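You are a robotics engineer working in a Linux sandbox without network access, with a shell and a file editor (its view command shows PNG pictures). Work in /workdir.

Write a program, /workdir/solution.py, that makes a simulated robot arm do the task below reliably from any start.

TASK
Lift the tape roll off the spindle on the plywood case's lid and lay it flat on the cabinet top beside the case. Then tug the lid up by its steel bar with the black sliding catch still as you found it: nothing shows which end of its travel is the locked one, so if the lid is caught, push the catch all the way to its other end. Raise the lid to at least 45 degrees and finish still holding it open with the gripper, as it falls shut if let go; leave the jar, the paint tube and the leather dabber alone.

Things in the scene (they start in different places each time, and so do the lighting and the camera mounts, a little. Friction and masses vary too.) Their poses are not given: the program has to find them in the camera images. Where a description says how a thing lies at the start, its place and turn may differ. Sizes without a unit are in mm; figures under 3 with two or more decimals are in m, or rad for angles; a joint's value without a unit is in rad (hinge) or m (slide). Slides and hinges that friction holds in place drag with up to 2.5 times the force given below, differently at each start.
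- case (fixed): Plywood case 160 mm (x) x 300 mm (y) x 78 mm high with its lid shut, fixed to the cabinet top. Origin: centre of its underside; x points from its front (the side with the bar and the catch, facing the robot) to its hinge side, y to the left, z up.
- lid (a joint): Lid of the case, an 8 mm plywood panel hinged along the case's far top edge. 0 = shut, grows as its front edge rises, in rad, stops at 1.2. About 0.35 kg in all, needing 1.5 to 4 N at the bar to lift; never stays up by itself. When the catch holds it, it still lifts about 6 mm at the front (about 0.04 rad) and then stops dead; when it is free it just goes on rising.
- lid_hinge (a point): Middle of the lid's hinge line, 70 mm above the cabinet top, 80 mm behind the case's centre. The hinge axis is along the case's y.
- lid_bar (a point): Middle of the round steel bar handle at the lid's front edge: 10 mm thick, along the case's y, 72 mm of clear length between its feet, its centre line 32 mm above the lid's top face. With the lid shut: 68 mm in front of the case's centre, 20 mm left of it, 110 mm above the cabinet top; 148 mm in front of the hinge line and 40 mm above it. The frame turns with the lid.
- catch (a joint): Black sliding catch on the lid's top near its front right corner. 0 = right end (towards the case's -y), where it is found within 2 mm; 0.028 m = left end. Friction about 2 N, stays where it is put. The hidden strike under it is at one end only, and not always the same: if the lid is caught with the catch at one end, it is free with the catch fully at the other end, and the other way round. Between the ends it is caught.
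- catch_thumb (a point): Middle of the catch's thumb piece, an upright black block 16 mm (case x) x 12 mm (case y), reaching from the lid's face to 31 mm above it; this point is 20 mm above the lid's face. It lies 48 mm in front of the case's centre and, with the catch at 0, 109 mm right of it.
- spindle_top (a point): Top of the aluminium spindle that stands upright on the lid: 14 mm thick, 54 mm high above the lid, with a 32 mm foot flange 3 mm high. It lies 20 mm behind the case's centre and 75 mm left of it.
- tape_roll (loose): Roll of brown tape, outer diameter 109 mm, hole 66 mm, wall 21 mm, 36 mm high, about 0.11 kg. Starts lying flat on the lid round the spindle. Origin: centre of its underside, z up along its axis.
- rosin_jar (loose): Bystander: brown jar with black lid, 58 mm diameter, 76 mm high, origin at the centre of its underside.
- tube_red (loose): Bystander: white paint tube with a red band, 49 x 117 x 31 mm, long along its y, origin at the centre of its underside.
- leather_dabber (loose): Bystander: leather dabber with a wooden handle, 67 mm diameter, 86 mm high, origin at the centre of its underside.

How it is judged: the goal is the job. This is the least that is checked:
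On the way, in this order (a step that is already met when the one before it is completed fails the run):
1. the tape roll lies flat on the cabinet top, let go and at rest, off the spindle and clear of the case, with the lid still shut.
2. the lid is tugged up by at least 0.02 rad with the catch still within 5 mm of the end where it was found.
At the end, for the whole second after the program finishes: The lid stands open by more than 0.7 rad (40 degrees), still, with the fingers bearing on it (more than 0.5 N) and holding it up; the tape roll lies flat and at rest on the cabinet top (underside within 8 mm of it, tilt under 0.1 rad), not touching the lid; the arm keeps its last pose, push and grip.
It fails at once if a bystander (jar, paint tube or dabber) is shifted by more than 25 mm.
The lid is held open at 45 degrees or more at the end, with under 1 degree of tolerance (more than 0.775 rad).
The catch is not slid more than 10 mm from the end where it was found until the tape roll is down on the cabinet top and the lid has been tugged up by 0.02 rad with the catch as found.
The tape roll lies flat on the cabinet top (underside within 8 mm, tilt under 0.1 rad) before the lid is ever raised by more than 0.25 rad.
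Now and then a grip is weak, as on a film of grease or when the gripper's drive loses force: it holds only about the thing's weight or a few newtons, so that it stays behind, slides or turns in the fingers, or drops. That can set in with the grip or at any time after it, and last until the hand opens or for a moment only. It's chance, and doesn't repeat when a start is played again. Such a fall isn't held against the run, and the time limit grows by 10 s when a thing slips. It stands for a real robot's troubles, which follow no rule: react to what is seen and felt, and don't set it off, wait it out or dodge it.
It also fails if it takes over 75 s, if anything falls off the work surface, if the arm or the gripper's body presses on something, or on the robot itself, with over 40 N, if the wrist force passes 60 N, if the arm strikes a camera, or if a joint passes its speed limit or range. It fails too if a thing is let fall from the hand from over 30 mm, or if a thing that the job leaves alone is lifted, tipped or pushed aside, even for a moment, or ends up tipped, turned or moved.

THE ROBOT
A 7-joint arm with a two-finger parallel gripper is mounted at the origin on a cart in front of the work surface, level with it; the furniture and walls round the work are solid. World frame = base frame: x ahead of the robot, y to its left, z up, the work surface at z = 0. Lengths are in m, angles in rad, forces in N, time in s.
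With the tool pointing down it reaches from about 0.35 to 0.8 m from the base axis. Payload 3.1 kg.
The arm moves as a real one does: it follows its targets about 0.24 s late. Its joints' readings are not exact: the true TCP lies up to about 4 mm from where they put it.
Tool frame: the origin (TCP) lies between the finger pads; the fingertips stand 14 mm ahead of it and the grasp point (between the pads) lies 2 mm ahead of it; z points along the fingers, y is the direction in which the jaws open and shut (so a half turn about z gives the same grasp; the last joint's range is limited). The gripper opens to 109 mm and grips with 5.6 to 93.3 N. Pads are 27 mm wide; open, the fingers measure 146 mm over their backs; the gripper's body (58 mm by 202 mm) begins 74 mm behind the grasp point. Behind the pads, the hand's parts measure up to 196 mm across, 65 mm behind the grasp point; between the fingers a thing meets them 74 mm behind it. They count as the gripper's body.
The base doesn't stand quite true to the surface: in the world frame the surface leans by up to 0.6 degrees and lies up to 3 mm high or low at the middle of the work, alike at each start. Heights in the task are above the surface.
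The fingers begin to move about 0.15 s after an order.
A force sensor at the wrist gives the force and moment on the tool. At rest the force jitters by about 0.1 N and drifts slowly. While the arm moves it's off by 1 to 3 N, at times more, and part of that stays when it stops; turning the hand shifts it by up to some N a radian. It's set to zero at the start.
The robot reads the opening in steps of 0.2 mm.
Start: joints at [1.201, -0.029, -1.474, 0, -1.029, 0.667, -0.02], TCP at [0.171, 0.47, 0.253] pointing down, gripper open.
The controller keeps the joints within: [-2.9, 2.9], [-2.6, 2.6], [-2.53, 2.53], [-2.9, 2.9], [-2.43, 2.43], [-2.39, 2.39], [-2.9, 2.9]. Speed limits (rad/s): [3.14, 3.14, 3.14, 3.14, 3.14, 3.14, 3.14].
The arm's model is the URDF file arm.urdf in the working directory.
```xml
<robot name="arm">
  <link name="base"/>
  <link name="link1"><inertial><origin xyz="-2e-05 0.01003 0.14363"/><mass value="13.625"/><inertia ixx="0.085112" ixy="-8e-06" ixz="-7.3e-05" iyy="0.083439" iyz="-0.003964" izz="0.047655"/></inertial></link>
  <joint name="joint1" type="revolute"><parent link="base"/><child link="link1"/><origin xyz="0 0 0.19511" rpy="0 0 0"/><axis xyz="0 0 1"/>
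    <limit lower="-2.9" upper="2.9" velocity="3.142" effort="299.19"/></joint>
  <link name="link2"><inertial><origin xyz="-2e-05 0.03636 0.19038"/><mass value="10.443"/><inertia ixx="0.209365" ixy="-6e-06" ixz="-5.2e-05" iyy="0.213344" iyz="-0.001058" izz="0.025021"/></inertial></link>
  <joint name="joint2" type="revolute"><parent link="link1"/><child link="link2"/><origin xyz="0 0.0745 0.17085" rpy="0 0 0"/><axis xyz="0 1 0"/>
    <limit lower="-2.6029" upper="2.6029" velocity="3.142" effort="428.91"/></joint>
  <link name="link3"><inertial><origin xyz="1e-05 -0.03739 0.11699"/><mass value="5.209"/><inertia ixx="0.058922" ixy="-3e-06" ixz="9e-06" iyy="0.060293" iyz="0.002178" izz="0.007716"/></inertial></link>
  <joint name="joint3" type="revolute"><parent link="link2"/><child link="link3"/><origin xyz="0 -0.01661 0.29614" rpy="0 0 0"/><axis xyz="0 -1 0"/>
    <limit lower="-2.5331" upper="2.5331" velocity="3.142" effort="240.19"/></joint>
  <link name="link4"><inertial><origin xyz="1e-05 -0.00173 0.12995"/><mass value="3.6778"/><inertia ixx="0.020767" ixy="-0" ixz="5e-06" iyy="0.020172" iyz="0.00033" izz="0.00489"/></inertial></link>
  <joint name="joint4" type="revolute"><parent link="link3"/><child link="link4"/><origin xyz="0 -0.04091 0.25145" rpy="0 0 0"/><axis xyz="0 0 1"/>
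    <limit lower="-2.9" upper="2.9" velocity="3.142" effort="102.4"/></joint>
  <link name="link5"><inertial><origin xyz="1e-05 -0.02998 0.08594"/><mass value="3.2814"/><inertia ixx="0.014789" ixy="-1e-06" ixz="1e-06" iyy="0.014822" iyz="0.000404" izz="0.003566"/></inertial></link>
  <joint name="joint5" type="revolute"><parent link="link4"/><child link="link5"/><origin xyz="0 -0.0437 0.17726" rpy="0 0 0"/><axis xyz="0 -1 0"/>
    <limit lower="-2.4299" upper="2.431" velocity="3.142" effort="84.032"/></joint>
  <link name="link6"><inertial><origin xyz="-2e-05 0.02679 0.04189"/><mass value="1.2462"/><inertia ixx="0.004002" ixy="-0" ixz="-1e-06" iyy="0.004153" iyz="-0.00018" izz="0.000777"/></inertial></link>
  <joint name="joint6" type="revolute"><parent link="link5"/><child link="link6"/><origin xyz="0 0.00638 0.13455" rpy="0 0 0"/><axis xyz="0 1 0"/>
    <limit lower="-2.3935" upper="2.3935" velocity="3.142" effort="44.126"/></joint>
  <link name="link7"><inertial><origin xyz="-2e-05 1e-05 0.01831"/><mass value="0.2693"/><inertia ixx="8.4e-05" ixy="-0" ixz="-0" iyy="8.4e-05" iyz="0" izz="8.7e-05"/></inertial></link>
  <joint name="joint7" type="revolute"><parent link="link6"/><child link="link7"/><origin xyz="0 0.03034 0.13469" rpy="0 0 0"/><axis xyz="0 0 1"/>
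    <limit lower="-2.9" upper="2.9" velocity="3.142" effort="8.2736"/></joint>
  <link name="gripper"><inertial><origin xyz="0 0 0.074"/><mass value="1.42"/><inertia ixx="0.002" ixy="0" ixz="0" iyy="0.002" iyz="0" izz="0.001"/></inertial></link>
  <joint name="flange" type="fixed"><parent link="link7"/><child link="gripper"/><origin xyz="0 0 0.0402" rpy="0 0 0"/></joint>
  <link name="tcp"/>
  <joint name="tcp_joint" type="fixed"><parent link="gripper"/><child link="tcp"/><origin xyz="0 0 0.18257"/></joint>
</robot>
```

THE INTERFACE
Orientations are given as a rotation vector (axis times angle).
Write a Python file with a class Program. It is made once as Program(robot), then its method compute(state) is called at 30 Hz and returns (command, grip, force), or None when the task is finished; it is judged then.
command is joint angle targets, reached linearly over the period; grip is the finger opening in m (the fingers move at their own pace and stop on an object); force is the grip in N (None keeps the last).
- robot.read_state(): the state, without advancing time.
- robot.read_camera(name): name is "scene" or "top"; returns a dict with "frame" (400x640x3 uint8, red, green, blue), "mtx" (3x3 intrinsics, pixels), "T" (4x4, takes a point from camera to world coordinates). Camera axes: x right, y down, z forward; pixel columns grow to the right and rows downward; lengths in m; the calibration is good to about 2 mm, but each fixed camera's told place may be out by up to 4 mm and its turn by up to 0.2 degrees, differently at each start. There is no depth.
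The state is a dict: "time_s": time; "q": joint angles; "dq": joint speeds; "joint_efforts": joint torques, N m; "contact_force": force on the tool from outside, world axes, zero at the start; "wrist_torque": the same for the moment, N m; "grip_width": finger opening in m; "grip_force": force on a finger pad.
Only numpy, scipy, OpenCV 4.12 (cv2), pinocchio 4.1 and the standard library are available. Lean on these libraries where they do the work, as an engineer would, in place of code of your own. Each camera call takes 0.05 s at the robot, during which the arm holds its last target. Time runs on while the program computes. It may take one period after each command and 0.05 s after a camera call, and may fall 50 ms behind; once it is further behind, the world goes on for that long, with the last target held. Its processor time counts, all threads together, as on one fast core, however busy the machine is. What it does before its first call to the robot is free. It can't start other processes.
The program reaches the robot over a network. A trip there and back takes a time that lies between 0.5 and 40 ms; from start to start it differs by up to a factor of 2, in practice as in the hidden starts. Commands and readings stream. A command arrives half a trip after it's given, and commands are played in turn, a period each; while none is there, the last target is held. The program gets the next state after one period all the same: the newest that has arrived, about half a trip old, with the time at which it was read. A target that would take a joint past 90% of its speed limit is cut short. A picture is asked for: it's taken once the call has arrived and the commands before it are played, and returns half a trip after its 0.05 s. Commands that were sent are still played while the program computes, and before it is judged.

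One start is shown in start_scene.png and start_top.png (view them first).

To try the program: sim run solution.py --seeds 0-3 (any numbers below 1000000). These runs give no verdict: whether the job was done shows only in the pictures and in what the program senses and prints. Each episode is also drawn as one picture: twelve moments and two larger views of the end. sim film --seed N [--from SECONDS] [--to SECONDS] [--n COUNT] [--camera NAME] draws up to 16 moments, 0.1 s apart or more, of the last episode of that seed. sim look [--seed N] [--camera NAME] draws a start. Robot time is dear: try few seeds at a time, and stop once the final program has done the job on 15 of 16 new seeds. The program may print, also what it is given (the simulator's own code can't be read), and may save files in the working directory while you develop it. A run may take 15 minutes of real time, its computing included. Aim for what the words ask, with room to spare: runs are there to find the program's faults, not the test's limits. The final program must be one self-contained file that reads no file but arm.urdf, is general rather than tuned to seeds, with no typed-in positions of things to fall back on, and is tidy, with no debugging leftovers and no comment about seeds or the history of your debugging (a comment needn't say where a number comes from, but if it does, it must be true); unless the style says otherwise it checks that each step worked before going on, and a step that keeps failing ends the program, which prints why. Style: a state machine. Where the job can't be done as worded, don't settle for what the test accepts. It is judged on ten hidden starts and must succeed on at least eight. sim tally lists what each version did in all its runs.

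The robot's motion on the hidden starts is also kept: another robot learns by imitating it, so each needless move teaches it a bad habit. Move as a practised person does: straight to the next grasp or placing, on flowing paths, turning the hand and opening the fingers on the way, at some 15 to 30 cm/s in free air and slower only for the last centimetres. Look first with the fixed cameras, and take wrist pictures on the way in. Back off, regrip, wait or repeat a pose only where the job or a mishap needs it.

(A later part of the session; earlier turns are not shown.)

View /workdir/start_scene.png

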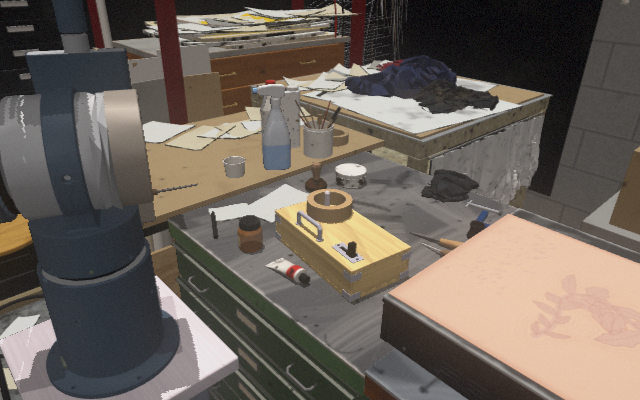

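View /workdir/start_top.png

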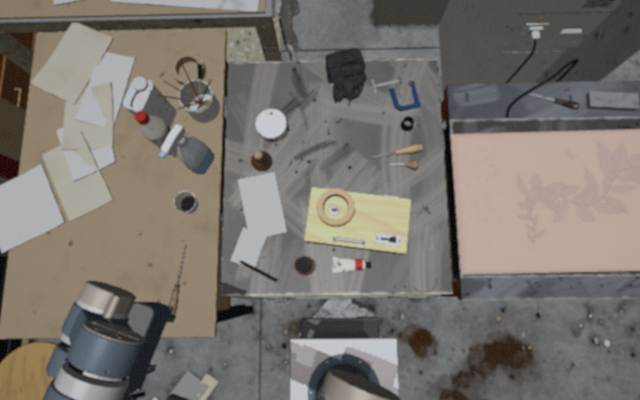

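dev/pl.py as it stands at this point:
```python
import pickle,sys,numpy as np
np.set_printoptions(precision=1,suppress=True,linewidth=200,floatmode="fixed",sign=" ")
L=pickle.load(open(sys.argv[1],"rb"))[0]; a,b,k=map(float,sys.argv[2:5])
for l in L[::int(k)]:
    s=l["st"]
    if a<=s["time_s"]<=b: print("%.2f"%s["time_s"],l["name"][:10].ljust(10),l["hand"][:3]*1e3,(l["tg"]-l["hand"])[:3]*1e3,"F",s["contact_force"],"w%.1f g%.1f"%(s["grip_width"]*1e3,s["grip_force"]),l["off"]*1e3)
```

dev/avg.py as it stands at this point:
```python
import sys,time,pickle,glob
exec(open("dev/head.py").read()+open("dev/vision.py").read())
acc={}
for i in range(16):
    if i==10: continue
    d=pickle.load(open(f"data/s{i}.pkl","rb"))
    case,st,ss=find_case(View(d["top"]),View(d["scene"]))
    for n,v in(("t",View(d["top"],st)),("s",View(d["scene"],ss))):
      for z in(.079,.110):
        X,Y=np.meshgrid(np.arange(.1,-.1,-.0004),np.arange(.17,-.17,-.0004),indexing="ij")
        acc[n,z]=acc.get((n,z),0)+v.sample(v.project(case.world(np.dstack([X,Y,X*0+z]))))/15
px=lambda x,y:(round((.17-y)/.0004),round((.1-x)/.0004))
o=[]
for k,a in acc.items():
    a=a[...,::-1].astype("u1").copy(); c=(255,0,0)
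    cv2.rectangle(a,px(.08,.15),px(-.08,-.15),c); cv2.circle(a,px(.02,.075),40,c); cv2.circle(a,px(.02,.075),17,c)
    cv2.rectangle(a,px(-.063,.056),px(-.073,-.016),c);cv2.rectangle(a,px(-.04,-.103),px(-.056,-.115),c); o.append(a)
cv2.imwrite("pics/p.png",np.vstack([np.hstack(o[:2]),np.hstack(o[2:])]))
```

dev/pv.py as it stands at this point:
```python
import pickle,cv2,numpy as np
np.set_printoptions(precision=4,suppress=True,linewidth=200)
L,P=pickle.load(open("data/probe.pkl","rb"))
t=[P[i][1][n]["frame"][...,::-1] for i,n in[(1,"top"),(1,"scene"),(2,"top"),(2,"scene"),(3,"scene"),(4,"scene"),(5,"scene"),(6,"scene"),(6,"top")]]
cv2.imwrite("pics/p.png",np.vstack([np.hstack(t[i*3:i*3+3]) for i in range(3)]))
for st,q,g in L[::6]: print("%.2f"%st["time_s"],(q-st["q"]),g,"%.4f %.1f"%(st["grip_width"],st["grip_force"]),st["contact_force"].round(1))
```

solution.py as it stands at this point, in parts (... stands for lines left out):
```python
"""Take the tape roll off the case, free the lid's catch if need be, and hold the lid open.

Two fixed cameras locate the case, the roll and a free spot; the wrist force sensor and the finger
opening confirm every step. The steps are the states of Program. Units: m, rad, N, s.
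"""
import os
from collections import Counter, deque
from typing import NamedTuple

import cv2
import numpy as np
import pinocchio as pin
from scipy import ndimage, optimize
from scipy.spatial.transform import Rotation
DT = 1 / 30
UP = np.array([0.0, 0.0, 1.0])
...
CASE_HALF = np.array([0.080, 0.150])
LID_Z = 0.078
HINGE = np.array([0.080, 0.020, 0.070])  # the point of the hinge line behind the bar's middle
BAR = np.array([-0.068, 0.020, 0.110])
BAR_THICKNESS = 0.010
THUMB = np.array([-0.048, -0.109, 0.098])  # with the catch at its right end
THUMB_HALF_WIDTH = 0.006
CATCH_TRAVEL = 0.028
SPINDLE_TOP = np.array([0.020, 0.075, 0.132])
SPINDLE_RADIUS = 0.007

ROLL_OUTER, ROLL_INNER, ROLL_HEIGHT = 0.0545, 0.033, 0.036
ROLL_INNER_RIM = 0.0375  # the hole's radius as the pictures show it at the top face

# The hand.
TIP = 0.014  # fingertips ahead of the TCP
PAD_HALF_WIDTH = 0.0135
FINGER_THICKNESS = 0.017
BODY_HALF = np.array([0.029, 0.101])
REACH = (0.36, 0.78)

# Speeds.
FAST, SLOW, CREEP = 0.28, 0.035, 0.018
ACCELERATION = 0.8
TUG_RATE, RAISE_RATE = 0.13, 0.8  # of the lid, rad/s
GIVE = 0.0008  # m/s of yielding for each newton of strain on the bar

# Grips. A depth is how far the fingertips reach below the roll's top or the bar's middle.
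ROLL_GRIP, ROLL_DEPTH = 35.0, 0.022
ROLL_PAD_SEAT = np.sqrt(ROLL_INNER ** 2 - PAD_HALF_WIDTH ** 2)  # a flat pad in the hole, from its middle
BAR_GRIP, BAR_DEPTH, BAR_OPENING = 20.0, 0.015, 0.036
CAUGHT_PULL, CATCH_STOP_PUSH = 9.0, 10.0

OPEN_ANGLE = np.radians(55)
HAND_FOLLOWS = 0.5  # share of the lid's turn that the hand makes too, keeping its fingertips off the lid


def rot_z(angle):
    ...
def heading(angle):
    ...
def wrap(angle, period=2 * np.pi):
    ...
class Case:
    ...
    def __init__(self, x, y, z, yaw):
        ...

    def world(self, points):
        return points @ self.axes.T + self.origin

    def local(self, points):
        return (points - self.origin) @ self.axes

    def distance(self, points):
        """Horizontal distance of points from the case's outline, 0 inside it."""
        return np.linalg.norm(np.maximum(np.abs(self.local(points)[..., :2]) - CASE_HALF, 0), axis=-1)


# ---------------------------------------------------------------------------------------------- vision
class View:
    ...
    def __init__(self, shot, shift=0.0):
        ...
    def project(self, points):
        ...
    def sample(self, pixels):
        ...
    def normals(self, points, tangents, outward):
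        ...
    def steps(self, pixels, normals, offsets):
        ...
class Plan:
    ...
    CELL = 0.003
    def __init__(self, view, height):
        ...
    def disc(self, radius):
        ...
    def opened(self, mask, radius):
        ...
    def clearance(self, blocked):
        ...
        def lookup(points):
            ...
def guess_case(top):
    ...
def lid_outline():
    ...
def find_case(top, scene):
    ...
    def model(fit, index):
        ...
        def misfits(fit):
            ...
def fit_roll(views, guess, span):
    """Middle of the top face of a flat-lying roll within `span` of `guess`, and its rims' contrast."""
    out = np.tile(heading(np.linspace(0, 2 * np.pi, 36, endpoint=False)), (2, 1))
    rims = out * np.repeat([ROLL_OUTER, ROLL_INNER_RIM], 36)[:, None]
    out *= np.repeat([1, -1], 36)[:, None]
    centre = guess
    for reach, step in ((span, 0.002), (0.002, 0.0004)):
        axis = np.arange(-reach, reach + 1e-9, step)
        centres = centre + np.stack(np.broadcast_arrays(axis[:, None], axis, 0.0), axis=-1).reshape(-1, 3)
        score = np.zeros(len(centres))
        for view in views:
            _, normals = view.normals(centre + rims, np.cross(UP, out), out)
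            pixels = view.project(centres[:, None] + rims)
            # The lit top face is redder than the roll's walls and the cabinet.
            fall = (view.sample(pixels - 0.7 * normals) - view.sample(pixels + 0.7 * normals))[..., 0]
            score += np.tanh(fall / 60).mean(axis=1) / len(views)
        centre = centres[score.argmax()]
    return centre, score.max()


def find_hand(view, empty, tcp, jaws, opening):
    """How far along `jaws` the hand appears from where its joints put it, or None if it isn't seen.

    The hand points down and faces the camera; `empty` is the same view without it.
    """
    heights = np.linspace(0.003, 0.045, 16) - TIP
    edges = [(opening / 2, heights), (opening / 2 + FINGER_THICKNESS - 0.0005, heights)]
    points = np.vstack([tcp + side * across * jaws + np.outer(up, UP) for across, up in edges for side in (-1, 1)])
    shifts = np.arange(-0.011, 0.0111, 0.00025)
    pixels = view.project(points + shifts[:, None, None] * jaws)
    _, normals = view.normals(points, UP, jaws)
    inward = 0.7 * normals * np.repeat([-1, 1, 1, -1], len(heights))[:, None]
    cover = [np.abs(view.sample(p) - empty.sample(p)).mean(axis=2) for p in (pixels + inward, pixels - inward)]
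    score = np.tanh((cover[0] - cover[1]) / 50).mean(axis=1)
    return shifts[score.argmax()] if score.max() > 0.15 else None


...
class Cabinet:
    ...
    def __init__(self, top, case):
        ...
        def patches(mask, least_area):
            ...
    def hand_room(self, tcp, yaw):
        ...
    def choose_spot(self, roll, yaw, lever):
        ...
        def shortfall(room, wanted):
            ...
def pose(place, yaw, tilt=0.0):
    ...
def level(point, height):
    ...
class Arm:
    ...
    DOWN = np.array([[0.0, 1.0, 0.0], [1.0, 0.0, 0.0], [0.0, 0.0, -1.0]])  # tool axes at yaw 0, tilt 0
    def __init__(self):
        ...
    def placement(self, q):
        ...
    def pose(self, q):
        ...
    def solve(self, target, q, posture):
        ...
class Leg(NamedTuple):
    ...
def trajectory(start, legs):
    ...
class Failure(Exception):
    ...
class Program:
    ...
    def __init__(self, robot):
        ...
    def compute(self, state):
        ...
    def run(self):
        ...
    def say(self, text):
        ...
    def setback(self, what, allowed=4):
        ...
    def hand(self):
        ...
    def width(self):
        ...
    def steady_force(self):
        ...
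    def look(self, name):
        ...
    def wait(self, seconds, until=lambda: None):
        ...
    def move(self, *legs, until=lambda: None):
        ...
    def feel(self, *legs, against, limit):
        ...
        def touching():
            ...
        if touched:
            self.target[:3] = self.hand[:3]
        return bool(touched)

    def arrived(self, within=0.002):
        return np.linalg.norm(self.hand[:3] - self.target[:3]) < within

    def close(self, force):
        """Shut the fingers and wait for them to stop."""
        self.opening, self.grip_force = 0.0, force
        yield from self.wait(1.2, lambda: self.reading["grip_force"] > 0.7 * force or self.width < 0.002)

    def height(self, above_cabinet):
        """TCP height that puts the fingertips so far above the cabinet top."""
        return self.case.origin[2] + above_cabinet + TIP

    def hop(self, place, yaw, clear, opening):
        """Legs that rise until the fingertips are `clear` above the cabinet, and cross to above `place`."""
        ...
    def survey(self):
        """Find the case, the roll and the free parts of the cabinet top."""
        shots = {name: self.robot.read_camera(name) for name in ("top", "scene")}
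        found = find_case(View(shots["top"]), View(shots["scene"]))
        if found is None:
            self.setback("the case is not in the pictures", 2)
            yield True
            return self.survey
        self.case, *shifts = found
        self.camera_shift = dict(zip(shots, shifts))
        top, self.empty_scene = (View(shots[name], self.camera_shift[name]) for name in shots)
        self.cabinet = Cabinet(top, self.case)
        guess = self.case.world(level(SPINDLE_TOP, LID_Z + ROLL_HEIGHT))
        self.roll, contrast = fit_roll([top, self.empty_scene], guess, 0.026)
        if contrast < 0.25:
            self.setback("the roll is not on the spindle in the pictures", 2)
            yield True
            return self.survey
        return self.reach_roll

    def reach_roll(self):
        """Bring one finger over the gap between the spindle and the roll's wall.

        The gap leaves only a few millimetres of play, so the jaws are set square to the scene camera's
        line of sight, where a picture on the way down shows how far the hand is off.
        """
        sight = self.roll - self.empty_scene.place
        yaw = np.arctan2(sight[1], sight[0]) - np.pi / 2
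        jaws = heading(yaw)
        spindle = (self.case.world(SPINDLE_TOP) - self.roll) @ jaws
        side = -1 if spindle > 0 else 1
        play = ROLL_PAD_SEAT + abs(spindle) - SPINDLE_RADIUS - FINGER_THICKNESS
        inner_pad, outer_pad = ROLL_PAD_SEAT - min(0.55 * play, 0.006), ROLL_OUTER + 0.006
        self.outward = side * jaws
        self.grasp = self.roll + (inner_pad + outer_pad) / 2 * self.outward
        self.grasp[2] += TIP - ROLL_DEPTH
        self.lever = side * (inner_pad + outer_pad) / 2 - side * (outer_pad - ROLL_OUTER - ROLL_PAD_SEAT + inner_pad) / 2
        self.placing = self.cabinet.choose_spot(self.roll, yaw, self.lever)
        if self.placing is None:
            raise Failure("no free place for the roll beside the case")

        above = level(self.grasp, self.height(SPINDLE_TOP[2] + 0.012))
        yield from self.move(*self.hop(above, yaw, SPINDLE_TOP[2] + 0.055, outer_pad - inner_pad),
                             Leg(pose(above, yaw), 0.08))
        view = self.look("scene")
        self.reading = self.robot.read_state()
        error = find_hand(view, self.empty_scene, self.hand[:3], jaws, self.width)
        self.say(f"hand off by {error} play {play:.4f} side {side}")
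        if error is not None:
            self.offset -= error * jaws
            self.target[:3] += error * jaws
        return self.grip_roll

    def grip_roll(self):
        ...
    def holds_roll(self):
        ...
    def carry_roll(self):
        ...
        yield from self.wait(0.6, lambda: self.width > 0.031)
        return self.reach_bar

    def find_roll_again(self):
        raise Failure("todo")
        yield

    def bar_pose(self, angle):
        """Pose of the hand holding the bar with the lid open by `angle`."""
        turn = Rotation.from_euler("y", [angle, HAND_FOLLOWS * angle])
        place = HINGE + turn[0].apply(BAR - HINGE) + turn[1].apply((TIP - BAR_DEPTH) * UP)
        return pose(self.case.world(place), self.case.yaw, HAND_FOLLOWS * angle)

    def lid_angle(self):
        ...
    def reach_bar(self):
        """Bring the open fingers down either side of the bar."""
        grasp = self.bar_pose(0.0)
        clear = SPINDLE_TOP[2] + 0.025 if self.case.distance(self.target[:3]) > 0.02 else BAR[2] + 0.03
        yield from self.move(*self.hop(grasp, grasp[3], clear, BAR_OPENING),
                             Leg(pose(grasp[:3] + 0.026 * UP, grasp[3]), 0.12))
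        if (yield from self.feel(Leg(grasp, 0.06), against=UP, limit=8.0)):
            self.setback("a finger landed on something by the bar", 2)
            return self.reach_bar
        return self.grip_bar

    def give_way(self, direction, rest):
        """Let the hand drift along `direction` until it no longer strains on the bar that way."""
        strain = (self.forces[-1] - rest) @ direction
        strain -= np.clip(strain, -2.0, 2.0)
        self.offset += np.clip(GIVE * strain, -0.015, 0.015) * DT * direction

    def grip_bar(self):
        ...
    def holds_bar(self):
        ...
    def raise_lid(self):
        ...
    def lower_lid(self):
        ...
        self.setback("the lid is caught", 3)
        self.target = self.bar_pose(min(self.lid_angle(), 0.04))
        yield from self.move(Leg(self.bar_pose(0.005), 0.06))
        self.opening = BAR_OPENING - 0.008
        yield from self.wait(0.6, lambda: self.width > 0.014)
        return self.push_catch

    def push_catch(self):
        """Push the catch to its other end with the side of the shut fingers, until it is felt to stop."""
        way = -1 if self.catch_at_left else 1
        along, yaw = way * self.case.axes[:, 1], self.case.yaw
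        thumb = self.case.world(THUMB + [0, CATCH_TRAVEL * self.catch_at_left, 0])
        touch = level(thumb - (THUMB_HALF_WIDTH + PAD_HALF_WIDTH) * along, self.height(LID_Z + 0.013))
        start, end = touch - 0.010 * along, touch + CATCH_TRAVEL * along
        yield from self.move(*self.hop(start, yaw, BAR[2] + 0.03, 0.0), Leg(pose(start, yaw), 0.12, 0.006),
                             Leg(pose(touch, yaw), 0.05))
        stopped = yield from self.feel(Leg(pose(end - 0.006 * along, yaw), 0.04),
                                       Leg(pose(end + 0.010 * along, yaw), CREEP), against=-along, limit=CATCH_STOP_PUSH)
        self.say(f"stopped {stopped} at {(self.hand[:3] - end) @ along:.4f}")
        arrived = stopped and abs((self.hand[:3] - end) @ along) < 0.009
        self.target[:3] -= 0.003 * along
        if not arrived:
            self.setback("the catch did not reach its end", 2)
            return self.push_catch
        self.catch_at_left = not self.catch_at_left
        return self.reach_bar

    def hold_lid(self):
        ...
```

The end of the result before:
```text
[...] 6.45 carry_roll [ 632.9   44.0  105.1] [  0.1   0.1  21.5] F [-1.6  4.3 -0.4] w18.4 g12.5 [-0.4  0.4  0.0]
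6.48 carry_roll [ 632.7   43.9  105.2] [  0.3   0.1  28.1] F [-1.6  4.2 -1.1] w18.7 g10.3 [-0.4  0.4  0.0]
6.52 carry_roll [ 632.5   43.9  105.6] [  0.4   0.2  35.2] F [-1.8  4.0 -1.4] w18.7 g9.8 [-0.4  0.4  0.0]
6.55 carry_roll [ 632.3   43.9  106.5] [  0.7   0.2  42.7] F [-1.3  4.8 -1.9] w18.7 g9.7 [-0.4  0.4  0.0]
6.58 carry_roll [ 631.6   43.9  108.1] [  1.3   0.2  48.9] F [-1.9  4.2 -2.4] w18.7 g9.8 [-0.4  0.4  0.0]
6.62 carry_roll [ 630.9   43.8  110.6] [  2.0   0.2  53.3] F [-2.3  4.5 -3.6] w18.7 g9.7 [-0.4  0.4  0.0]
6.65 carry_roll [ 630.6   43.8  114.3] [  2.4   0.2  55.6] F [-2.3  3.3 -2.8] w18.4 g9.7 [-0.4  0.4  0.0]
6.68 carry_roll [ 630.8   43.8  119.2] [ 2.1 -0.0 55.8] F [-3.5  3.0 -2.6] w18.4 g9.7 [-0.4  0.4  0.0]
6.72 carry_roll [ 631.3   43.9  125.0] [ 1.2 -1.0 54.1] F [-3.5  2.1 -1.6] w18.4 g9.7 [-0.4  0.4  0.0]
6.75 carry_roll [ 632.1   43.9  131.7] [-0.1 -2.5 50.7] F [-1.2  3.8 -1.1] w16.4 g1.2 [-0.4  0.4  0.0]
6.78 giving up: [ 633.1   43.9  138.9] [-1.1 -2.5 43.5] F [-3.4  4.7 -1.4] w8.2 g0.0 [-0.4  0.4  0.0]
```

```bash
cd /workdir; python - <<'E'
import re
h=open("dev/head.py").read()
h=h.replace("""ROLL_OUTER, ROLL_INNER, ROLL_HEIGHT = 0.0545, 0.033, 0.036
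ROLL_INNER_RIM = 0.0375  # the hole's radius as the pictures show it at the top face
""","""ROLL_OUTER, ROLL_HEIGHT = 0.0545, 0.036
ROLL_INNER = 0.0375  # as pictures and grips show the hole, a little wider than its nominal 66 mm
""").replace("FAST, SLOW, CREEP = 0.28, 0.035, 0.018","FAST, SLOW, CREEP = 0.28, 0.04, 0.018").replace("= 35.0, 0.022","= 25.0, 0.024").replace("= 20.0, 0.015, 0.036","= 24.0, 0.015, 0.036").replace("CAUGHT_PULL, CATCH_STOP_PUSH = 9.0, 10.0","\n# Changes of the wrist force that mean something.\nLANDED, BLOCKED, CAUGHT, CATCH_STOPPED, SNAGGED = 4.0, 7.0, 11.0, 11.0, 22.0").replace("GIVE = 0.0008","GIVE = 0.001")
open("dev/head.py","w").write(h)
s=open("dev/vision.py").read().replace("ROLL_INNER_RIM","ROLL_INNER")
s=s.replace('''def find_hand(''','''def find_loose_roll(top, scene, case):
    """Middle of the top face of the roll lying flat anywhere on the cabinet or the lid, or None."""
    plan = Plan(top, case.origin[2] + ROLL_HEIGHT)
    warm = ((plan.warmth > 0.15) & (Plan.hidden(top, plan, case) == 0)).astype(np.float32)
    return None


def find_hand(''') if 0 else s
open("dev/vision.py","w").write(s)
E
cat > dev/th.py <<'E'
import sys,pickle
exec(open("solution.py").read())
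arm=Arm.__new__(Arm); arm.model=pin.buildModelFromUrdf("arm.urdf"); arm.data=arm.model.createData(); arm.frame=arm.model.getFrameId("tcp")
o=[]
for f in sys.argv[1:]:
    L,S,org,yaw,sh=pickle.load(open(f,"rb"))
    e=View(S[1][1],sh["scene"]); v=View(S[2][1],sh["scene"]); st=S[2][2]; h=arm.pose(st["q"]); j=heading(h[3])
    s=find_hand(v,e,h[:3],j,st["grip_width"])
    J=pin.computeFrameJacobian(arm.model,arm.data,st["q"],arm.frame,pin.LOCAL_WORLD_ALIGNED); print(f,s,"lat v",(J@st["dq"])[:3]@j,(J@st["dq"])[2])
    Z,Y=np.meshgrid(np.arange(.07,-.07,-.0004),np.arange(-.09,.09,.0004),indexing="ij")
    im=v.sample(v.project(h[:3]+Z[...,None]*UP+(Y[...,None]+(s or 0))*j))[...,::-1]; im=(255*(im/255)**.7).astype("u1").copy()
    for y in(-1,1):
        for a in(0,.0165):
            c=round((y*(st["grip_width"]/2+a)+.09)/.0004); cv2.line(im,(c,170),(c,210),(0,255,0))
    o.append(im)
while len(o)%4:o.append(o[0]*0)
cv2.imwrite("pics/p.png",np.vstack([np.hstack(o[i:i+4]) for i in range(0,len(o),4)]))
E
sed -i 's/^exec(open("solution.py").read())/exec(open("solution.py").read())/' dev/th.py; python dev/th.py data/log_563.pkl data/log_593.pkl
```

View /workdir/pics/p.png

```text
data/log_563.pkl 0.005000000000000015 lat v -0.004111946899142086 -0.07780766736739267
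data/log_593.pkl 0.00025000000000001063 lat v -0.0032043294459853195 -0.07224002730442092
```

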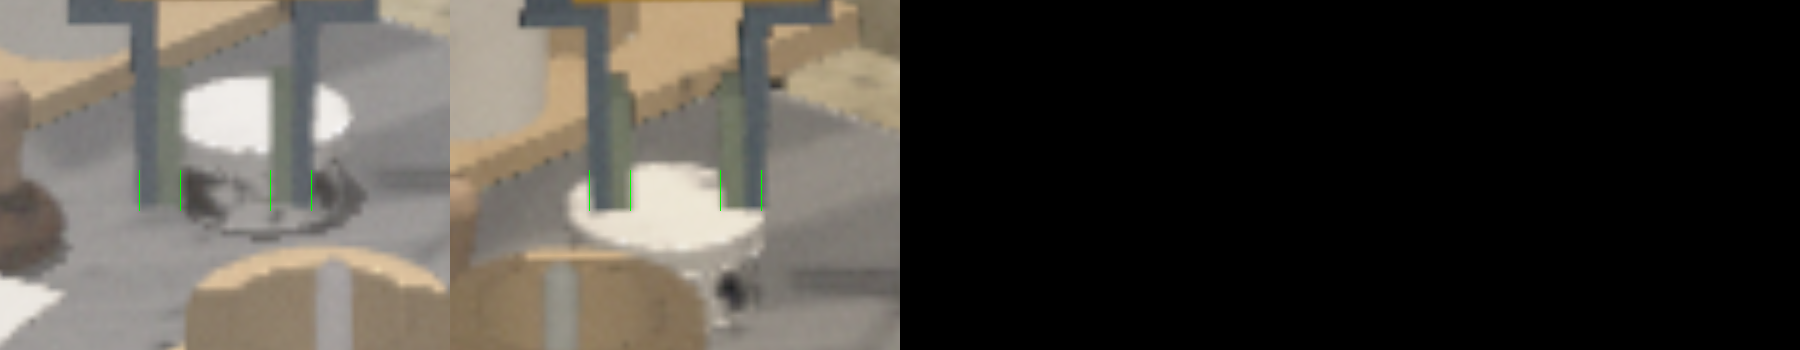

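```bash
cd /workdir; python - <<'E'
s=open("dev/vision.py").read()
s=s.replace("for reach, step in ((span, 0.002), (0.002, 0.0004)):","for reach, step in ((span, max(0.002, span / 80)), (0.003, 0.0004)):")
s=s.replace('''    def distance(self, points):''','''    def fittings_distance(self, points):
        """Horizontal distance of points from the bar, the catch's thumb piece and the spindle."""
        fittings = np.vstack([BAR + np.outer(np.linspace(-0.042, 0.042, 9), [0, 1, 0]), THUMB, SPINDLE_TOP])
        return np.linalg.norm((self.local(points)[..., None, :] - fittings)[..., :2], axis=-1).min(axis=-1) - 0.008

    def distance(self, points):''')
open("dev/vision.py","w").write(s)

m=open("dev/motion.py").read()
a=m.index("    def reach_roll(self):"); b=m.index("    def bar_pose")
m=m[:a]+'''    def on_spindle(self):
        return np.linalg.norm((self.case.world(SPINDLE_TOP) - self.roll)[:2]) < ROLL_INNER

    def choose_pinch(self):
        """Yaw of the jaws, the side (+1 or -1 along them) of the roll to pinch, and the play in the hole.

        Beside the spindle the play is small, so the jaws are set square to the scene camera's line of
        sight, where a picture shows how far the hand is off.
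        """
        if self.on_spindle():
            sight = self.roll - self.empty_scene.place
            yaw = np.arctan2(sight[1], sight[0]) - np.pi / 2
            spindle = (self.case.world(SPINDLE_TOP) - self.roll) @ heading(yaw)
            return yaw, -1 if spindle > 0 else 1, ROLL_PAD_SEAT + abs(spindle) - SPINDLE_RADIUS - FINGER_THICKNESS

        def merit(pinch):
            yaw, side = pinch
            finger = self.roll + side * (ROLL_OUTER + 0.015) * heading(yaw)
            if self.roll[2] > LID_Z:
                room = self.case.fittings_distance(finger)
            else:
                tcp = self.roll + side * ROLL_GRIP_RADIUS * heading(yaw)
                room = min(self.cabinet.from_things(finger[None])[0], self.cabinet.hand_room(tcp[None], yaw)[0] + 0.03)
            return min(room, 0.05) - 0.005 * abs(yaw - self.case.yaw)

        return *max(product(np.radians(np.arange(-120, 46, 15)), (-1, 1)), key=merit), 0.02

    def reach_roll(self):
        """Bring one finger over the roll's hole and the other outside its wall."""
        yaw, side, play = self.choose_pinch()
        jaws = heading(yaw)
        inner_pad, outer_pad = ROLL_PAD_SEAT - min(0.55 * play, 0.009), ROLL_OUTER + 0.007
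        self.outward, self.lever = side * jaws, side * ROLL_GRIP_RADIUS
        self.grasp = self.roll + (inner_pad + outer_pad) / 2 * self.outward + (TIP - ROLL_DEPTH) * UP
        self.placing = self.cabinet.choose_spot(self.roll, yaw, self.lever)
        if self.placing is None:
            raise Failure("no free place for the roll beside the case")

        above = level(self.grasp, self.roll[2] + TIP + 0.030)
        yield from self.move(*self.hop(above, yaw, SPINDLE_TOP[2] + 0.055, outer_pad - inner_pad),
                             Leg(pose(above, yaw), 0.08 if self.on_spindle() else 0.15))
        if self.on_spindle():
            view = self.look("scene")
            self.reading = self.robot.read_state()
            error = find_hand(view, self.empty_scene, self.hand[:3], jaws, self.width)
            self.say(f"hand off by {error} play {play:.4f} side {side}")
            if error is not None:
                self.offset -= error * jaws
                self.target[:3] += error * jaws
        return self.grip_roll

    def grip_roll(self):
        """Lower the fingers either side of the wall and pinch it."""
        yaw = self.target[3]
        mouth, entered = (level(self.grasp, self.roll[2] + TIP + rise) for rise in (0.026, -0.004))
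        if (yield from self.feel(Leg(pose(mouth, yaw), SLOW, 0.002), Leg(pose(entered, yaw), SLOW, 0.002),
                                 Leg(pose(self.grasp, yaw), 0.07), against=UP, limit=BLOCKED)):
            self.setback("a finger landed on the spindle or the roll", 3)
            hit_spindle = self.hand[2] - TIP > self.roll[2] + 0.009
            self.grasp += (0.004 if hit_spindle else -0.004) * self.outward
            yield from self.move(Leg(pose(level(self.target, mouth[2]), yaw), 0.1))
            return self.grip_roll
        self.opening, self.grip_force = 0.0, ROLL_GRIP
        yield from self.wait(1.0, lambda: self.reading["grip_force"] > 0.7 * ROLL_GRIP or self.empty())
        if not 0.013 < self.width < 0.028:
            self.setback("the fingers missed the roll's wall")
            return self.check_spindle
        return self.carry_roll

    def empty(self):
        return self.width < 0.006

    def carry_roll(self):
        """Lift the roll clear of the spindle and take it down to just above the free spot."""
        spot, yaw = self.placing
        self.seat = level(spot + self.lever * heading(yaw), self.height(ROLL_HEIGHT - ROLL_DEPTH))
        self.wall, rest = self.width, self.steady_force()
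        legs = self.hop(self.seat, yaw, SPINDLE_TOP[2] + 0.035 + ROLL_HEIGHT - ROLL_DEPTH, None)
        legs += [Leg(pose(self.seat + 0.035 * UP, yaw), 0.2), Leg(pose(self.seat + 0.009 * UP, yaw), 0.09)]
        if (yield from self.move(*legs, until=lambda: self.empty() or np.linalg.norm(self.forces[-1] - rest) > SNAGGED)):
            self.target = self.hand
            if self.empty():
                self.setback("the roll slipped out of the fingers")
                return self.check_spindle
            if np.linalg.norm((self.hand[:3] - self.seat)[:2]) > 0.02:
                self.setback("the roll snagged on the way", 2)
                yield from self.move(Leg(self.target + pose(0.04 * UP, 0.0), 0.1))
                return self.carry_roll
        return self.set_roll_down

    def set_roll_down(self):
        """Lower the roll until the cabinet is felt to bear it, and let go."""
        down = Leg(pose(self.seat - 0.012 * UP, self.placing[1]), CREEP)
        landed = yield from self.feel(down, against=UP, limit=LANDED)
        self.say(f"landed {landed} at {self.hand[2] - self.seat[2]:.4f} w {self.width:.4f}")
        flat = landed and abs(self.hand[2] - self.seat[2]) < 0.009 and abs(self.width - self.wall) < 0.002
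        if landed and self.hand[2] > self.seat[2] + 0.009:
            # It has sagged in the fingers: a light grip lets it turn level against the cabinet.
            self.grip_force = LIGHT_GRIP
            yield from self.feel(Leg(pose(self.seat, self.placing[1]), SLOW), against=UP, limit=CAUGHT)
        self.opening = BAR_OPENING
        yield from self.wait(0.6, lambda: self.width > self.wall + 0.006)
        if not flat:
            self.setback("the roll did not land as expected")
            return self.search_roll
        return self.reach_bar

    def check_spindle(self):
        """The roll is not in the hand: see whether it has stayed on the spindle."""
        self.opening = BAR_OPENING
        height = max(self.target[2], self.height(SPINDLE_TOP[2] + 0.055))
        yield from self.move(Leg(pose(level(self.target, height), self.target[3]), FAST))
        yield from self.wait(0.4)
        self.roll, contrast = self.fit_roll_on_spindle([self.look("scene")])
        self.say(f"contrast {contrast:.2f}")
        return self.reach_roll if contrast > 0.5 else self.search_roll

    def search_roll(self):
        """Swing the arm out of the top camera's way and find where the roll has come to lie."""
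        aside = self.arm.pose(self.posture)
        yield from self.move(*self.hop(aside, self.target[3], aside[2] - TIP, BAR_OPENING))
        yield from self.wait(0.3)
        top, scene = self.look("top"), self.look("scene")
        on_cabinet = fit_roll([top], np.array([np.mean(REACH) + 0.03, 0.0, self.case.origin[2] + ROLL_HEIGHT]), 0.34)
        on_lid = fit_roll([top, scene], self.case.world((LID_Z + ROLL_HEIGHT) * UP), 0.16)
        self.roll, contrast = max(on_cabinet, on_lid, key=lambda found: found[1])
        self.say(f"{on_cabinet} {on_lid}")
        if contrast < 0.3:
            raise Failure("the roll is not to be seen lying flat")
        if self.roll[2] < LID_Z and self.case.distance(self.roll) > ROLL_OUTER + 0.012:
            return self.reach_bar
        return self.reach_roll

'''+m[b:]
m=m.replace('''        guess = self.case.world(level(SPINDLE_TOP, LID_Z + ROLL_HEIGHT))
        self.roll, contrast = fit_roll([top, self.empty_scene], guess, 0.026)
''','''        self.roll, contrast = self.fit_roll_on_spindle([top, self.empty_scene])
''')
m=m.replace('''    def on_spindle(self):''','''    def fit_roll_on_spindle(self, views):
        return fit_roll(views, self.case.world(level(SPINDLE_TOP, LID_Z + ROLL_HEIGHT)), 0.03)

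    def on_spindle(self):''')
a=m.index("    def close(self"); b=m.index("    def height(")
m=m[:a]+m[b:]
m=m.replace("against=UP, limit=8.0","against=UP, limit=BLOCKED").replace("CATCH_STOP_PUSH","CATCH_STOPPED")
a=m.index("    def give_way"); b=m.index("    def push_catch")
m=m[:a]+'''    def give_way(self, direction):
        """One period's step along `direction` that eases the hand's strain on the bar that way."""
        strain = (self.forces[-1] - self.rest) @ direction
        strain -= np.clip(strain, -2.0, 2.0)
        return np.clip(GIVE * strain, -0.015, 0.015) * DT * direction

    def holds_bar(self):
        return abs(self.width - BAR_THICKNESS) < 0.003

    def grip_bar(self):
        """Pinch the bar, letting it centre the hand."""
        self.rest = self.steady_force()
        self.opening, self.grip_force = 0.0, BAR_GRIP
        for _ in range(45):
            yield True
            self.offset += self.give_way(self.case.axes[:, 0])
            if self.empty() or self.holds_bar() and self.reading["grip_force"] > 0.6 * BAR_GRIP:
                break
        if not self.holds_bar():
            self.setback("the fingers missed the bar")
            return self.reach_bar
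        return self.raise_lid

    def raise_lid(self):
        """Tug the lid up gently and, if it comes, carry on round the hinge."""
        angle, rate, drift = 0.0, 0.0, np.zeros(3)
        while angle < OPEN_ANGLE:
            spoke = self.case.axes @ Rotation.from_euler("y", angle).apply(BAR - HINGE)
            spoke /= np.linalg.norm(spoke)
            pull = (self.rest - self.forces[-1]) @ np.cross(self.case.axes[:, 1], spoke)
            if self.empty():
                self.setback("the bar slipped out of the fingers")
                return self.reach_bar
            if self.lid_angle() < 0.2 and pull > CAUGHT:
                self.say(f"caught at {self.lid_angle():.3f}")
                return self.lower_lid
            if pull > SNAGGED:
                raise Failure("the lid is jammed part of the way up")
            limit = TUG_RATE if self.lid_angle() < 0.06 else RAISE_RATE
            rate = min(rate + 2.5 * DT, limit, np.sqrt(3.0 * (OPEN_ANGLE - angle)))
            angle = min(angle + rate * DT, OPEN_ANGLE)
            drift += self.give_way(spoke)
            self.target = self.bar_pose(angle) + pose(drift, 0.0)
            yield True
        return self.hold_lid

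    def lower_lid(self):
        """The lid is caught: put it down and let go."""
        self.setback("the lid is caught", 3)
        self.target = self.hand
        yield from self.move(Leg(self.target - pose(CAUGHT_LIFT * UP, 0.0), 0.06))
        self.opening = BAR_OPENING - 0.008
        yield from self.wait(0.6, lambda: self.width > BAR_THICKNESS + 0.003)
        return self.push_catch

'''+m[b:]
open("dev/motion.py","w").write(m)
h=open("dev/head.py").read()
h=h.replace("from typing","from itertools import product\nfrom typing").replace("CATCH_TRAVEL = 0.028\n","CATCH_TRAVEL = 0.028\nCAUGHT_LIFT = 0.006  # how far the bar rises before the catch stops it\n")
h=h.replace("BAR_GRIP, BAR_DEPTH","ROLL_GRIP_RADIUS = (ROLL_PAD_SEAT + ROLL_OUTER) / 2\nLIGHT_GRIP = 6.0\nBAR_GRIP, BAR_DEPTH")
open("dev/head.py","w").write(h)
E
cat > dev/mk.sh <<'E'
cd /workdir; cat dev/head.py dev/vision.py dev/motion.py > solution.py; cat solution.py dev/wrap.py > dev/w.py
E
sh dev/mk.sh; sim run dev/w.py --seeds 1-4
```

```text
seed 1: ran (17.77 s, 0.17 s of it while the program computed)
  peaks (forces smoothed over 0.04 s; joint_speed as a share of its limit): {'wrist_N': 16.81, 'joint_speed': 0.37}
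  printed:
      0.0 s  survey
      0.0 s  reach_roll
      4.3 s  hand off by 0.00025000000000001063 play 0.0146 side 1
      4.3 s  grip_roll
      6.1 s  carry_roll
      9.0 s  set_roll_down
      9.9 s  landed True at -0.0009 w 0.0184
     10.2 s  reach_bar
     13.2 s  grip_bar
     13.5 s  raise_lid
     15.7 s  hold_lid
     16.4 s  done: the lid is held open at 53 degrees
    /workdir/data/log_593.pkl
seed 2: ran (15.7 s, 0.91 s of it while the program computed)
  peaks (forces smoothed over 0.04 s; joint_speed as a share of its limit): {'wrist_N': 15.87, 'joint_speed': 0.27}
  printed:
      0.0 s  survey
      0.0 s  reach_roll
      4.5 s  hand off by 0.0012500000000000115 play 0.0135 side 1
      4.5 s  grip_roll
      6.3 s  carry_roll
      8.9 s  set_roll_down
      9.8 s  landed True at -0.0003 w 0.0179
     10.1 s  the roll did not land as expected
     10.1 s  search_roll
     13.4 s  (array([0.82705   , 0.22585   , 0.03609223]), np.float64(0.2854062616825104)) (array([0.44830901, 0.09442986, 0.11409223]), np.float64(0.1586952416691929))
     13.4 s  giving up: the roll is not to be seen lying flat
    /workdir/data/log_579.pkl
seed 3: ran (17.26 s, 0.17 s of it while the program computed)
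  peaks (forces smoothed over 0.04 s; joint_speed as a share of its limit): {'wrist_N': 14.25, 'joint_speed': 0.31}
  printed:
      0.0 s  survey
      0.0 s  reach_roll
      4.3 s  hand off by 0.004250000000000014 play 0.0116 side 1
      4.3 s  grip_roll
      6.2 s  carry_roll
      8.6 s  set_roll_down
      9.3 s  landed True at 0.0019 w 0.0184
      9.5 s  reach_bar
     12.7 s  grip_bar
     13.1 s  raise_lid
     15.2 s  hold_lid
     15.9 s  done: the lid is held open at 54 degrees
    /workdir/data/log_498.pkl
seed 4: ran (17.97 s, 0.17 s of it while the program computed)
  peaks (forces smoothed over 0.04 s; joint_speed as a share of its limit): {'wrist_N': 22.74, 'joint_speed': 0.41}
  printed:
      0.0 s  survey
      0.0 s  reach_roll
      4.5 s  hand off by -0.0022499999999999916 play 0.0113 side 1
      4.5 s  grip_roll
      6.2 s  carry_roll
      9.1 s  set_roll_down
     10.1 s  landed True at -0.0025 w 0.0182
     10.4 s  reach_bar
     13.4 s  grip_bar
     13.7 s  raise_lid
     15.9 s  hold_lid
     16.6 s  done: the lid is held open at 54 degrees
    /workdir/data/log_621.pkl
seed 1 drawn, picture: /workdir/pics/film_23_1.png
seed 2 drawn, picture: /workdir/pics/film_23_2.png
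seed 3 drawn, picture: /workdir/pics/film_23_3.png
seed 4 drawn, picture: /workdir/pics/film_23_4.png
4 run
```

View /workdir/pics/film_23_2.png

```bash
cd /workdir; python dev/pl.py data/log_579.pkl 6.1 6.6 1; python dev/pl.py data/log_579.pkl 9.6 10.2 1;  python dev/pl.py data/log_621.pkl 13.3 17 3
```

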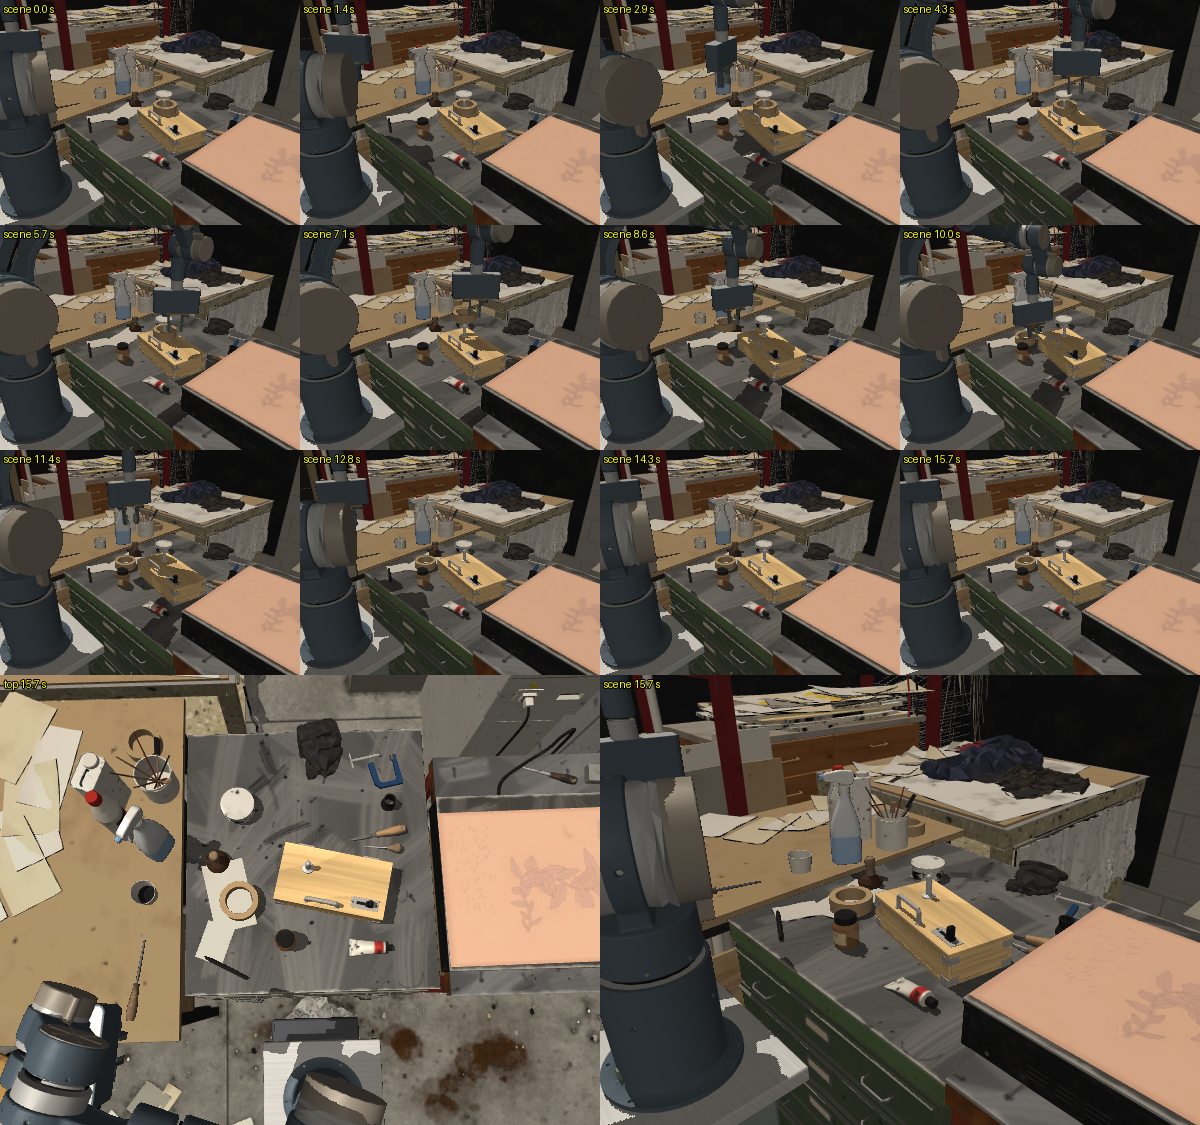

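```text
6.11 grip_roll  [650.1  -6.7 105.1] [-0.5  0.0 -1.0] F [-1.3  0.9 -0.2] w33.9 g0.0 [-0.8  0.9  0.0]
6.14 grip_roll  [650.2  -6.7 104.9] [-0.6  0.0 -0.8] F [-1.2  0.9 -0.2] w33.9 g0.0 [-0.8  0.9  0.0]
6.17 grip_roll  [650.1  -6.7 104.6] [-0.5  0.0 -0.6] F [-1.0  1.1 -0.1] w33.6 g0.0 [-0.8  0.9  0.0]
6.21 grip_roll  [649.8  -6.7 104.4] [-0.2  0.0 -0.3] F [-1.3  0.9 -0.4] w30.6 g0.0 [-0.8  0.9  0.0]
6.24 grip_roll  [649.5  -6.7 104.2] [ 0.1 -0.0 -0.1] F [-1.6  0.9  0.2] w25.6 g0.2 [-0.8  0.9  0.0]
6.28 carry_roll [649.1  -6.8 104.0] [ 0.5  0.1  1.0] F [-1.7 -2.1  4.4] w20.4 g21.2 [-0.8  0.9  0.0]
6.31 carry_roll [649.1  -6.7 104.1] [ 0.5 -0.0  1.8] F [-1.2  3.3  0.4] w18.2 g29.3 [-0.8  0.9  0.0]
6.34 carry_roll [649.4  -7.0 104.2] [ 0.2  0.2  4.0] F [-1.3 -0.4  0.5] w18.2 g29.3 [-0.8  0.9  0.0]
6.38 carry_roll [649.5  -6.8 104.2] [ 0.1  0.1  7.0] F [-1.1  0.7  0.6] w17.9 g29.4 [-0.8  0.9  0.0]
6.41 carry_roll [649.5  -6.8 104.2] [  0.1   0.1  11.0] F [-1.4  0.2  0.4] w17.9 g29.4 [-0.8  0.9  0.0]
6.44 carry_roll [649.4  -6.9 104.2] [  0.2   0.1  15.9] F [-1.1  0.6  0.5] w17.9 g29.4 [-0.8  0.9  0.0]
6.47 carry_roll [649.4  -6.9 104.3] [  0.2   0.1  21.6] F [-1.0  0.6 -0.1] w17.9 g29.3 [-0.8  0.9  0.0]
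6.51 carry_roll [649.3  -6.8 104.6] [  0.3   0.1  28.0] F [-1.2  0.5 -1.0] w17.9 g29.2 [-0.8  0.9  0.0]
6.54 carry_roll [649.3  -6.8 105.0] [  0.3   0.1  35.1] F [-0.8  0.3 -1.8] w17.9 g29.2 [-0.8  0.9  0.0]
6.58 carry_roll [649.2  -6.8 105.7] [  0.4   0.1  42.8] F [-0.4  0.6 -3.0] w17.9 g29.2 [-0.8  0.9  0.0]
9.61 set_roll_d [ 578.9  202.7   28.8] [-0.2 -0.1 -5.8] F [-1.6 -0.0 -1.2] w17.9 g29.2 [-0.8  0.9  0.0]
9.64 set_roll_d [ 578.9  202.7   28.2] [-0.2 -0.1 -5.8] F [-1.2 -0.1 -1.0] w17.9 g29.2 [-0.8  0.9  0.0]
9.68 set_roll_d [ 578.9  202.7   27.5] [-0.2 -0.1 -5.7] F [-1.4  0.5 -1.0] w17.9 g29.2 [-0.8  0.9  0.0]
9.71 set_roll_d [ 578.9  202.7   26.9] [-0.2 -0.1 -5.7] F [-1.1 -0.1 -1.2] w17.9 g29.2 [-0.8  0.9  0.0]
9.74 set_roll_d [ 578.9  202.7   26.3] [-0.1 -0.1 -5.7] F [-1.0  0.2 -0.7] w17.9 g29.3 [-0.8  0.9  0.0]
9.78 landed Tru [ 578.9  202.7   25.8] [ 0.0  0.0  0.0] F [-1.2 -0.4 10.7] w17.9 g29.3 [-0.8  0.9  0.0]
9.81 landed Tru [ 579.0  202.7   25.8] [-0.1 -0.0 -0.0] F [-2.8 -0.0  4.7] w17.9 g29.3 [-0.8  0.9  0.0]
9.84 landed Tru [ 579.0  202.7   25.7] [-0.1 -0.0  0.0] F [-4.0 -0.7 10.7] w17.9 g29.2 [-0.8  0.9  0.0]
9.88 landed Tru [ 579.0  202.7   25.7] [-0.1 -0.0  0.1] F [-5.1 -0.9 14.6] w17.9 g29.2 [-0.8  0.9  0.0]
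9.91 landed Tru [ 579.0  202.7   25.7] [-0.1 -0.0  0.1] F [-5.8 -1.0 16.1] w17.9 g29.2 [-0.8  0.9  0.0]
9.94 landed Tru [ 579.0  202.7   25.7] [-0.1 -0.0  0.1] F [-5.8 -1.2 15.9] w17.9 g29.2 [-0.8  0.9  0.0]
9.97 landed Tru [ 579.1  202.8   25.7] [-0.2 -0.0  0.1] F [-5.7 -1.0  9.1] w18.4 g5.3 [-0.8  0.9  0.0]
10.01 landed Tru [ 580.2  203.2   25.0] [-1.3 -0.4  0.8] F [ 0.4  1.3  0.7] w21.4 g0.0 [-0.8  0.9  0.0]
10.04 landed Tru [ 579.8  203.1   24.0] [-0.9 -0.4  1.7] F [-0.4  1.6 -0.4] w26.1 g0.0 [-0.8  0.9  0.0]
10.07 search_rol [ 578.4  202.6   23.5] [ 0.5  0.2  3.7] F [-3.1 -0.4 -1.0] w31.1 g0.0 [-0.8  0.9  0.0]
10.11 search_rol [ 578.2  202.5   23.5] [ 0.7  0.3  5.2] F [-2.5 -0.4 -1.1] w33.6 g0.0 [-0.8  0.9  0.0]
10.14 search_rol [ 578.9  202.8   23.8] [-0.0 -0.0  6.4] F [-0.7  0.7 -0.9] w34.9 g0.0 [-0.8  0.9  0.0]
10.18 search_rol [ 579.2  202.8   24.2] [-0.3 -0.1  8.8] F [-1.0  0.5 -0.2] w35.4 g0.0 [-0.8  0.9  0.0]
13.31 reach_bar  [ 559.9   50.4  111.7] [ 0.5  0.0 -3.4] F [ 2.5  2.4 -0.3] w36.1 g0.0 [ 1.5 -1.6  0.0]
13.41 grip_bar   [ 560.1   50.5  109.9] [ 0.2 -0.0 -1.6] F [ 2.7  2.4 -0.4] w36.1 g0.0 [ 1.5 -1.6  0.0]
13.51 grip_bar   [ 560.4   50.5  109.1] [ 0.0 -0.1 -0.8] F [ 2.7  2.1 -0.1] w36.1 g0.0 [ 1.5 -1.6  0.0]
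13.61 grip_bar   [ 559.7   50.5  108.2] [ 0.7 -0.0  0.1] F [ 2.6  2.3 -0.6] w31.6 g0.0 [ 1.5 -1.6  0.0]
13.71 grip_bar   [ 559.9   50.5  108.1] [ 0.5 -0.0  0.2] F [ 2.6  2.3 -0.3] w14.2 g0.0 [ 1.5 -1.6  0.0]
13.81 raise_lid  [ 559.2   50.7  108.1] [ 1.6 -0.3  1.9] F [ 1.1  2.7  3.0] w9.7 g24.0 [ 1.5 -1.6  0.0]
13.91 raise_lid  [ 559.2   50.7  108.1] [ 2.1 -0.4  3.8] F [ 0.9  2.7 -0.4] w9.7 g24.0 [ 1.5 -1.6  0.0]
14.01 raise_lid  [ 559.3   50.7  108.4] [ 2.6 -0.6  5.5] F [-0.3  2.8 -2.1] w9.7 g24.0 [ 1.5 -1.6  0.0]
14.11 raise_lid  [ 559.7   50.6  109.8] [ 2.8 -0.6  5.9] F [-0.2  2.3 -2.3] w9.7 g24.0 [ 1.5 -1.6  0.0]
14.21 raise_lid  [ 560.1   50.5  111.6] [ 2.8 -0.6  6.0] F [-1.3  2.0 -2.1] w9.7 g24.0 [ 1.5 -1.6  0.0]
14.31 raise_lid  [ 560.6   50.4  113.4] [ 2.8 -0.6  6.1] F [-2.2  2.9 -2.9] w9.7 g24.0 [ 1.5 -1.6  0.0]
14.41 raise_lid  [ 561.2   50.2  115.3] [ 2.7 -0.6  6.2] F [-2.1  2.7 -2.4] w9.7 g24.0 [ 1.5 -1.6  0.0]
14.51 raise_lid  [ 561.7   50.1  117.2] [ 2.7 -0.6  6.2] F [-1.9  2.7 -2.1] w9.7 g24.0 [ 1.5 -1.6  0.0]
14.61 raise_lid  [ 562.3   50.0  119.1] [ 3.6 -0.8  8.7] F [-1.8  2.6 -2.7] w9.7 g24.0 [ 1.5 -1.6  0.0]
14.71 raise_lid  [ 563.0   49.8  121.2] [ 6.1 -1.5 14.3] F [-2.8  3.3 -3.5] w9.7 g24.0 [ 1.5 -1.6  0.0]
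14.81 raise_lid  [ 564.2   49.5  124.6] [10.2 -2.5 21.3] F [-1.9  1.5 -3.3] w9.7 g24.0 [ 1.5 -1.6  0.0]
14.91 raise_lid  [ 566.4   49.0  130.4] [14.3 -3.5 25.9] F [-1.3  2.1 -4.4] w9.7 g24.0 [ 1.5 -1.6  0.0]
15.01 raise_lid  [ 569.8   48.1  138.3] [18.0 -4.4 27.8] F [-2.8  2.1 -3.1] w9.7 g24.0 [ 1.5 -1.6  0.0]
15.11 raise_lid  [ 574.4   47.0  147.4] [21.1 -5.2 27.9] F [-5.3  3.7 -1.8] w9.7 g24.0 [ 1.5 -1.6  0.0]
15.21 raise_lid  [ 580.1   45.6  156.9] [23.9 -5.8 27.1] F [-4.4  3.1  0.2] w9.7 g24.0 [ 1.5 -1.6  0.0]
15.31 raise_lid  [ 586.7   43.9  166.4] [26.2 -6.4 25.7] F [-5.1  3.3  1.3] w9.7 g24.0 [ 1.5 -1.6  0.0]
15.41 raise_lid  [ 594.2   42.1  175.7] [28.2 -6.8 23.8] F [-6.4  2.6  2.6] w9.7 g24.0 [ 1.5 -1.6  0.0]
15.51 raise_lid  [ 602.6   39.9  184.5] [29.1 -7.0 21.3] F [-6.6  3.0  3.4] w9.7 g24.0 [ 1.5 -1.6  0.0]
15.61 raise_lid  [ 611.9   37.6  192.9] [27.5 -6.5 17.6] F [-6.2  2.7  5.8] w9.7 g24.0 [ 1.5 -1.6  0.0]
15.71 raise_lid  [ 621.4   35.2  200.1] [23.7 -5.5 13.9] F [-7.4  1.2  7.9] w9.7 g24.1 [ 1.5 -1.6  0.0]
15.81 raise_lid  [ 629.8   33.0  205.6] [18.8 -4.2 10.9] F [-6.4  2.5 10.7] w9.7 g24.0 [ 1.5 -1.6  0.0]
15.91 raise_lid  [ 636.6   31.2  209.5] [12.8 -2.7  8.5] F [-6.0  2.6 10.8] w9.7 g24.0 [ 1.5 -1.6  0.0]
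16.01 hold_lid   [ 641.6   30.0  212.1] [ 7.9 -1.4  6.0] F [-5.4  2.4 11.1] w9.7 g24.0 [ 1.5 -1.6  0.0]
16.11 hold_lid   [ 644.3   29.2  213.4] [ 5.1 -0.7  4.7] F [-4.7  3.4  9.9] w9.7 g24.0 [ 1.5 -1.6  0.0]
16.21 hold_lid   [ 646.2   28.7  214.3] [ 3.2 -0.2  3.8] F [-4.2  3.0  7.3] w9.7 g24.0 [ 1.5 -1.6  0.0]
16.31 hold_lid   [ 647.8   28.3  215.0] [ 1.6  0.2  3.1] F [-3.2  1.6  5.2] w9.7 g24.0 [ 1.5 -1.6  0.0]
16.41 hold_lid   [ 648.8   28.1  215.4] [ 0.6  0.5  2.6] F [-2.6  1.7  4.0] w9.7 g24.0 [ 1.5 -1.6  0.0]
16.51 hold_lid   [ 648.9   28.1  215.5] [ 0.5  0.5  2.6] F [-2.5  1.6  3.7] w9.7 g24.0 [ 1.5 -1.6  0.0]
16.61 hold_lid   [ 649.0   28.0  215.5] [ 0.5  0.5  2.5] F [-2.2  1.5  3.3] w9.7 g24.0 [ 1.5 -1.6  0.0]
```

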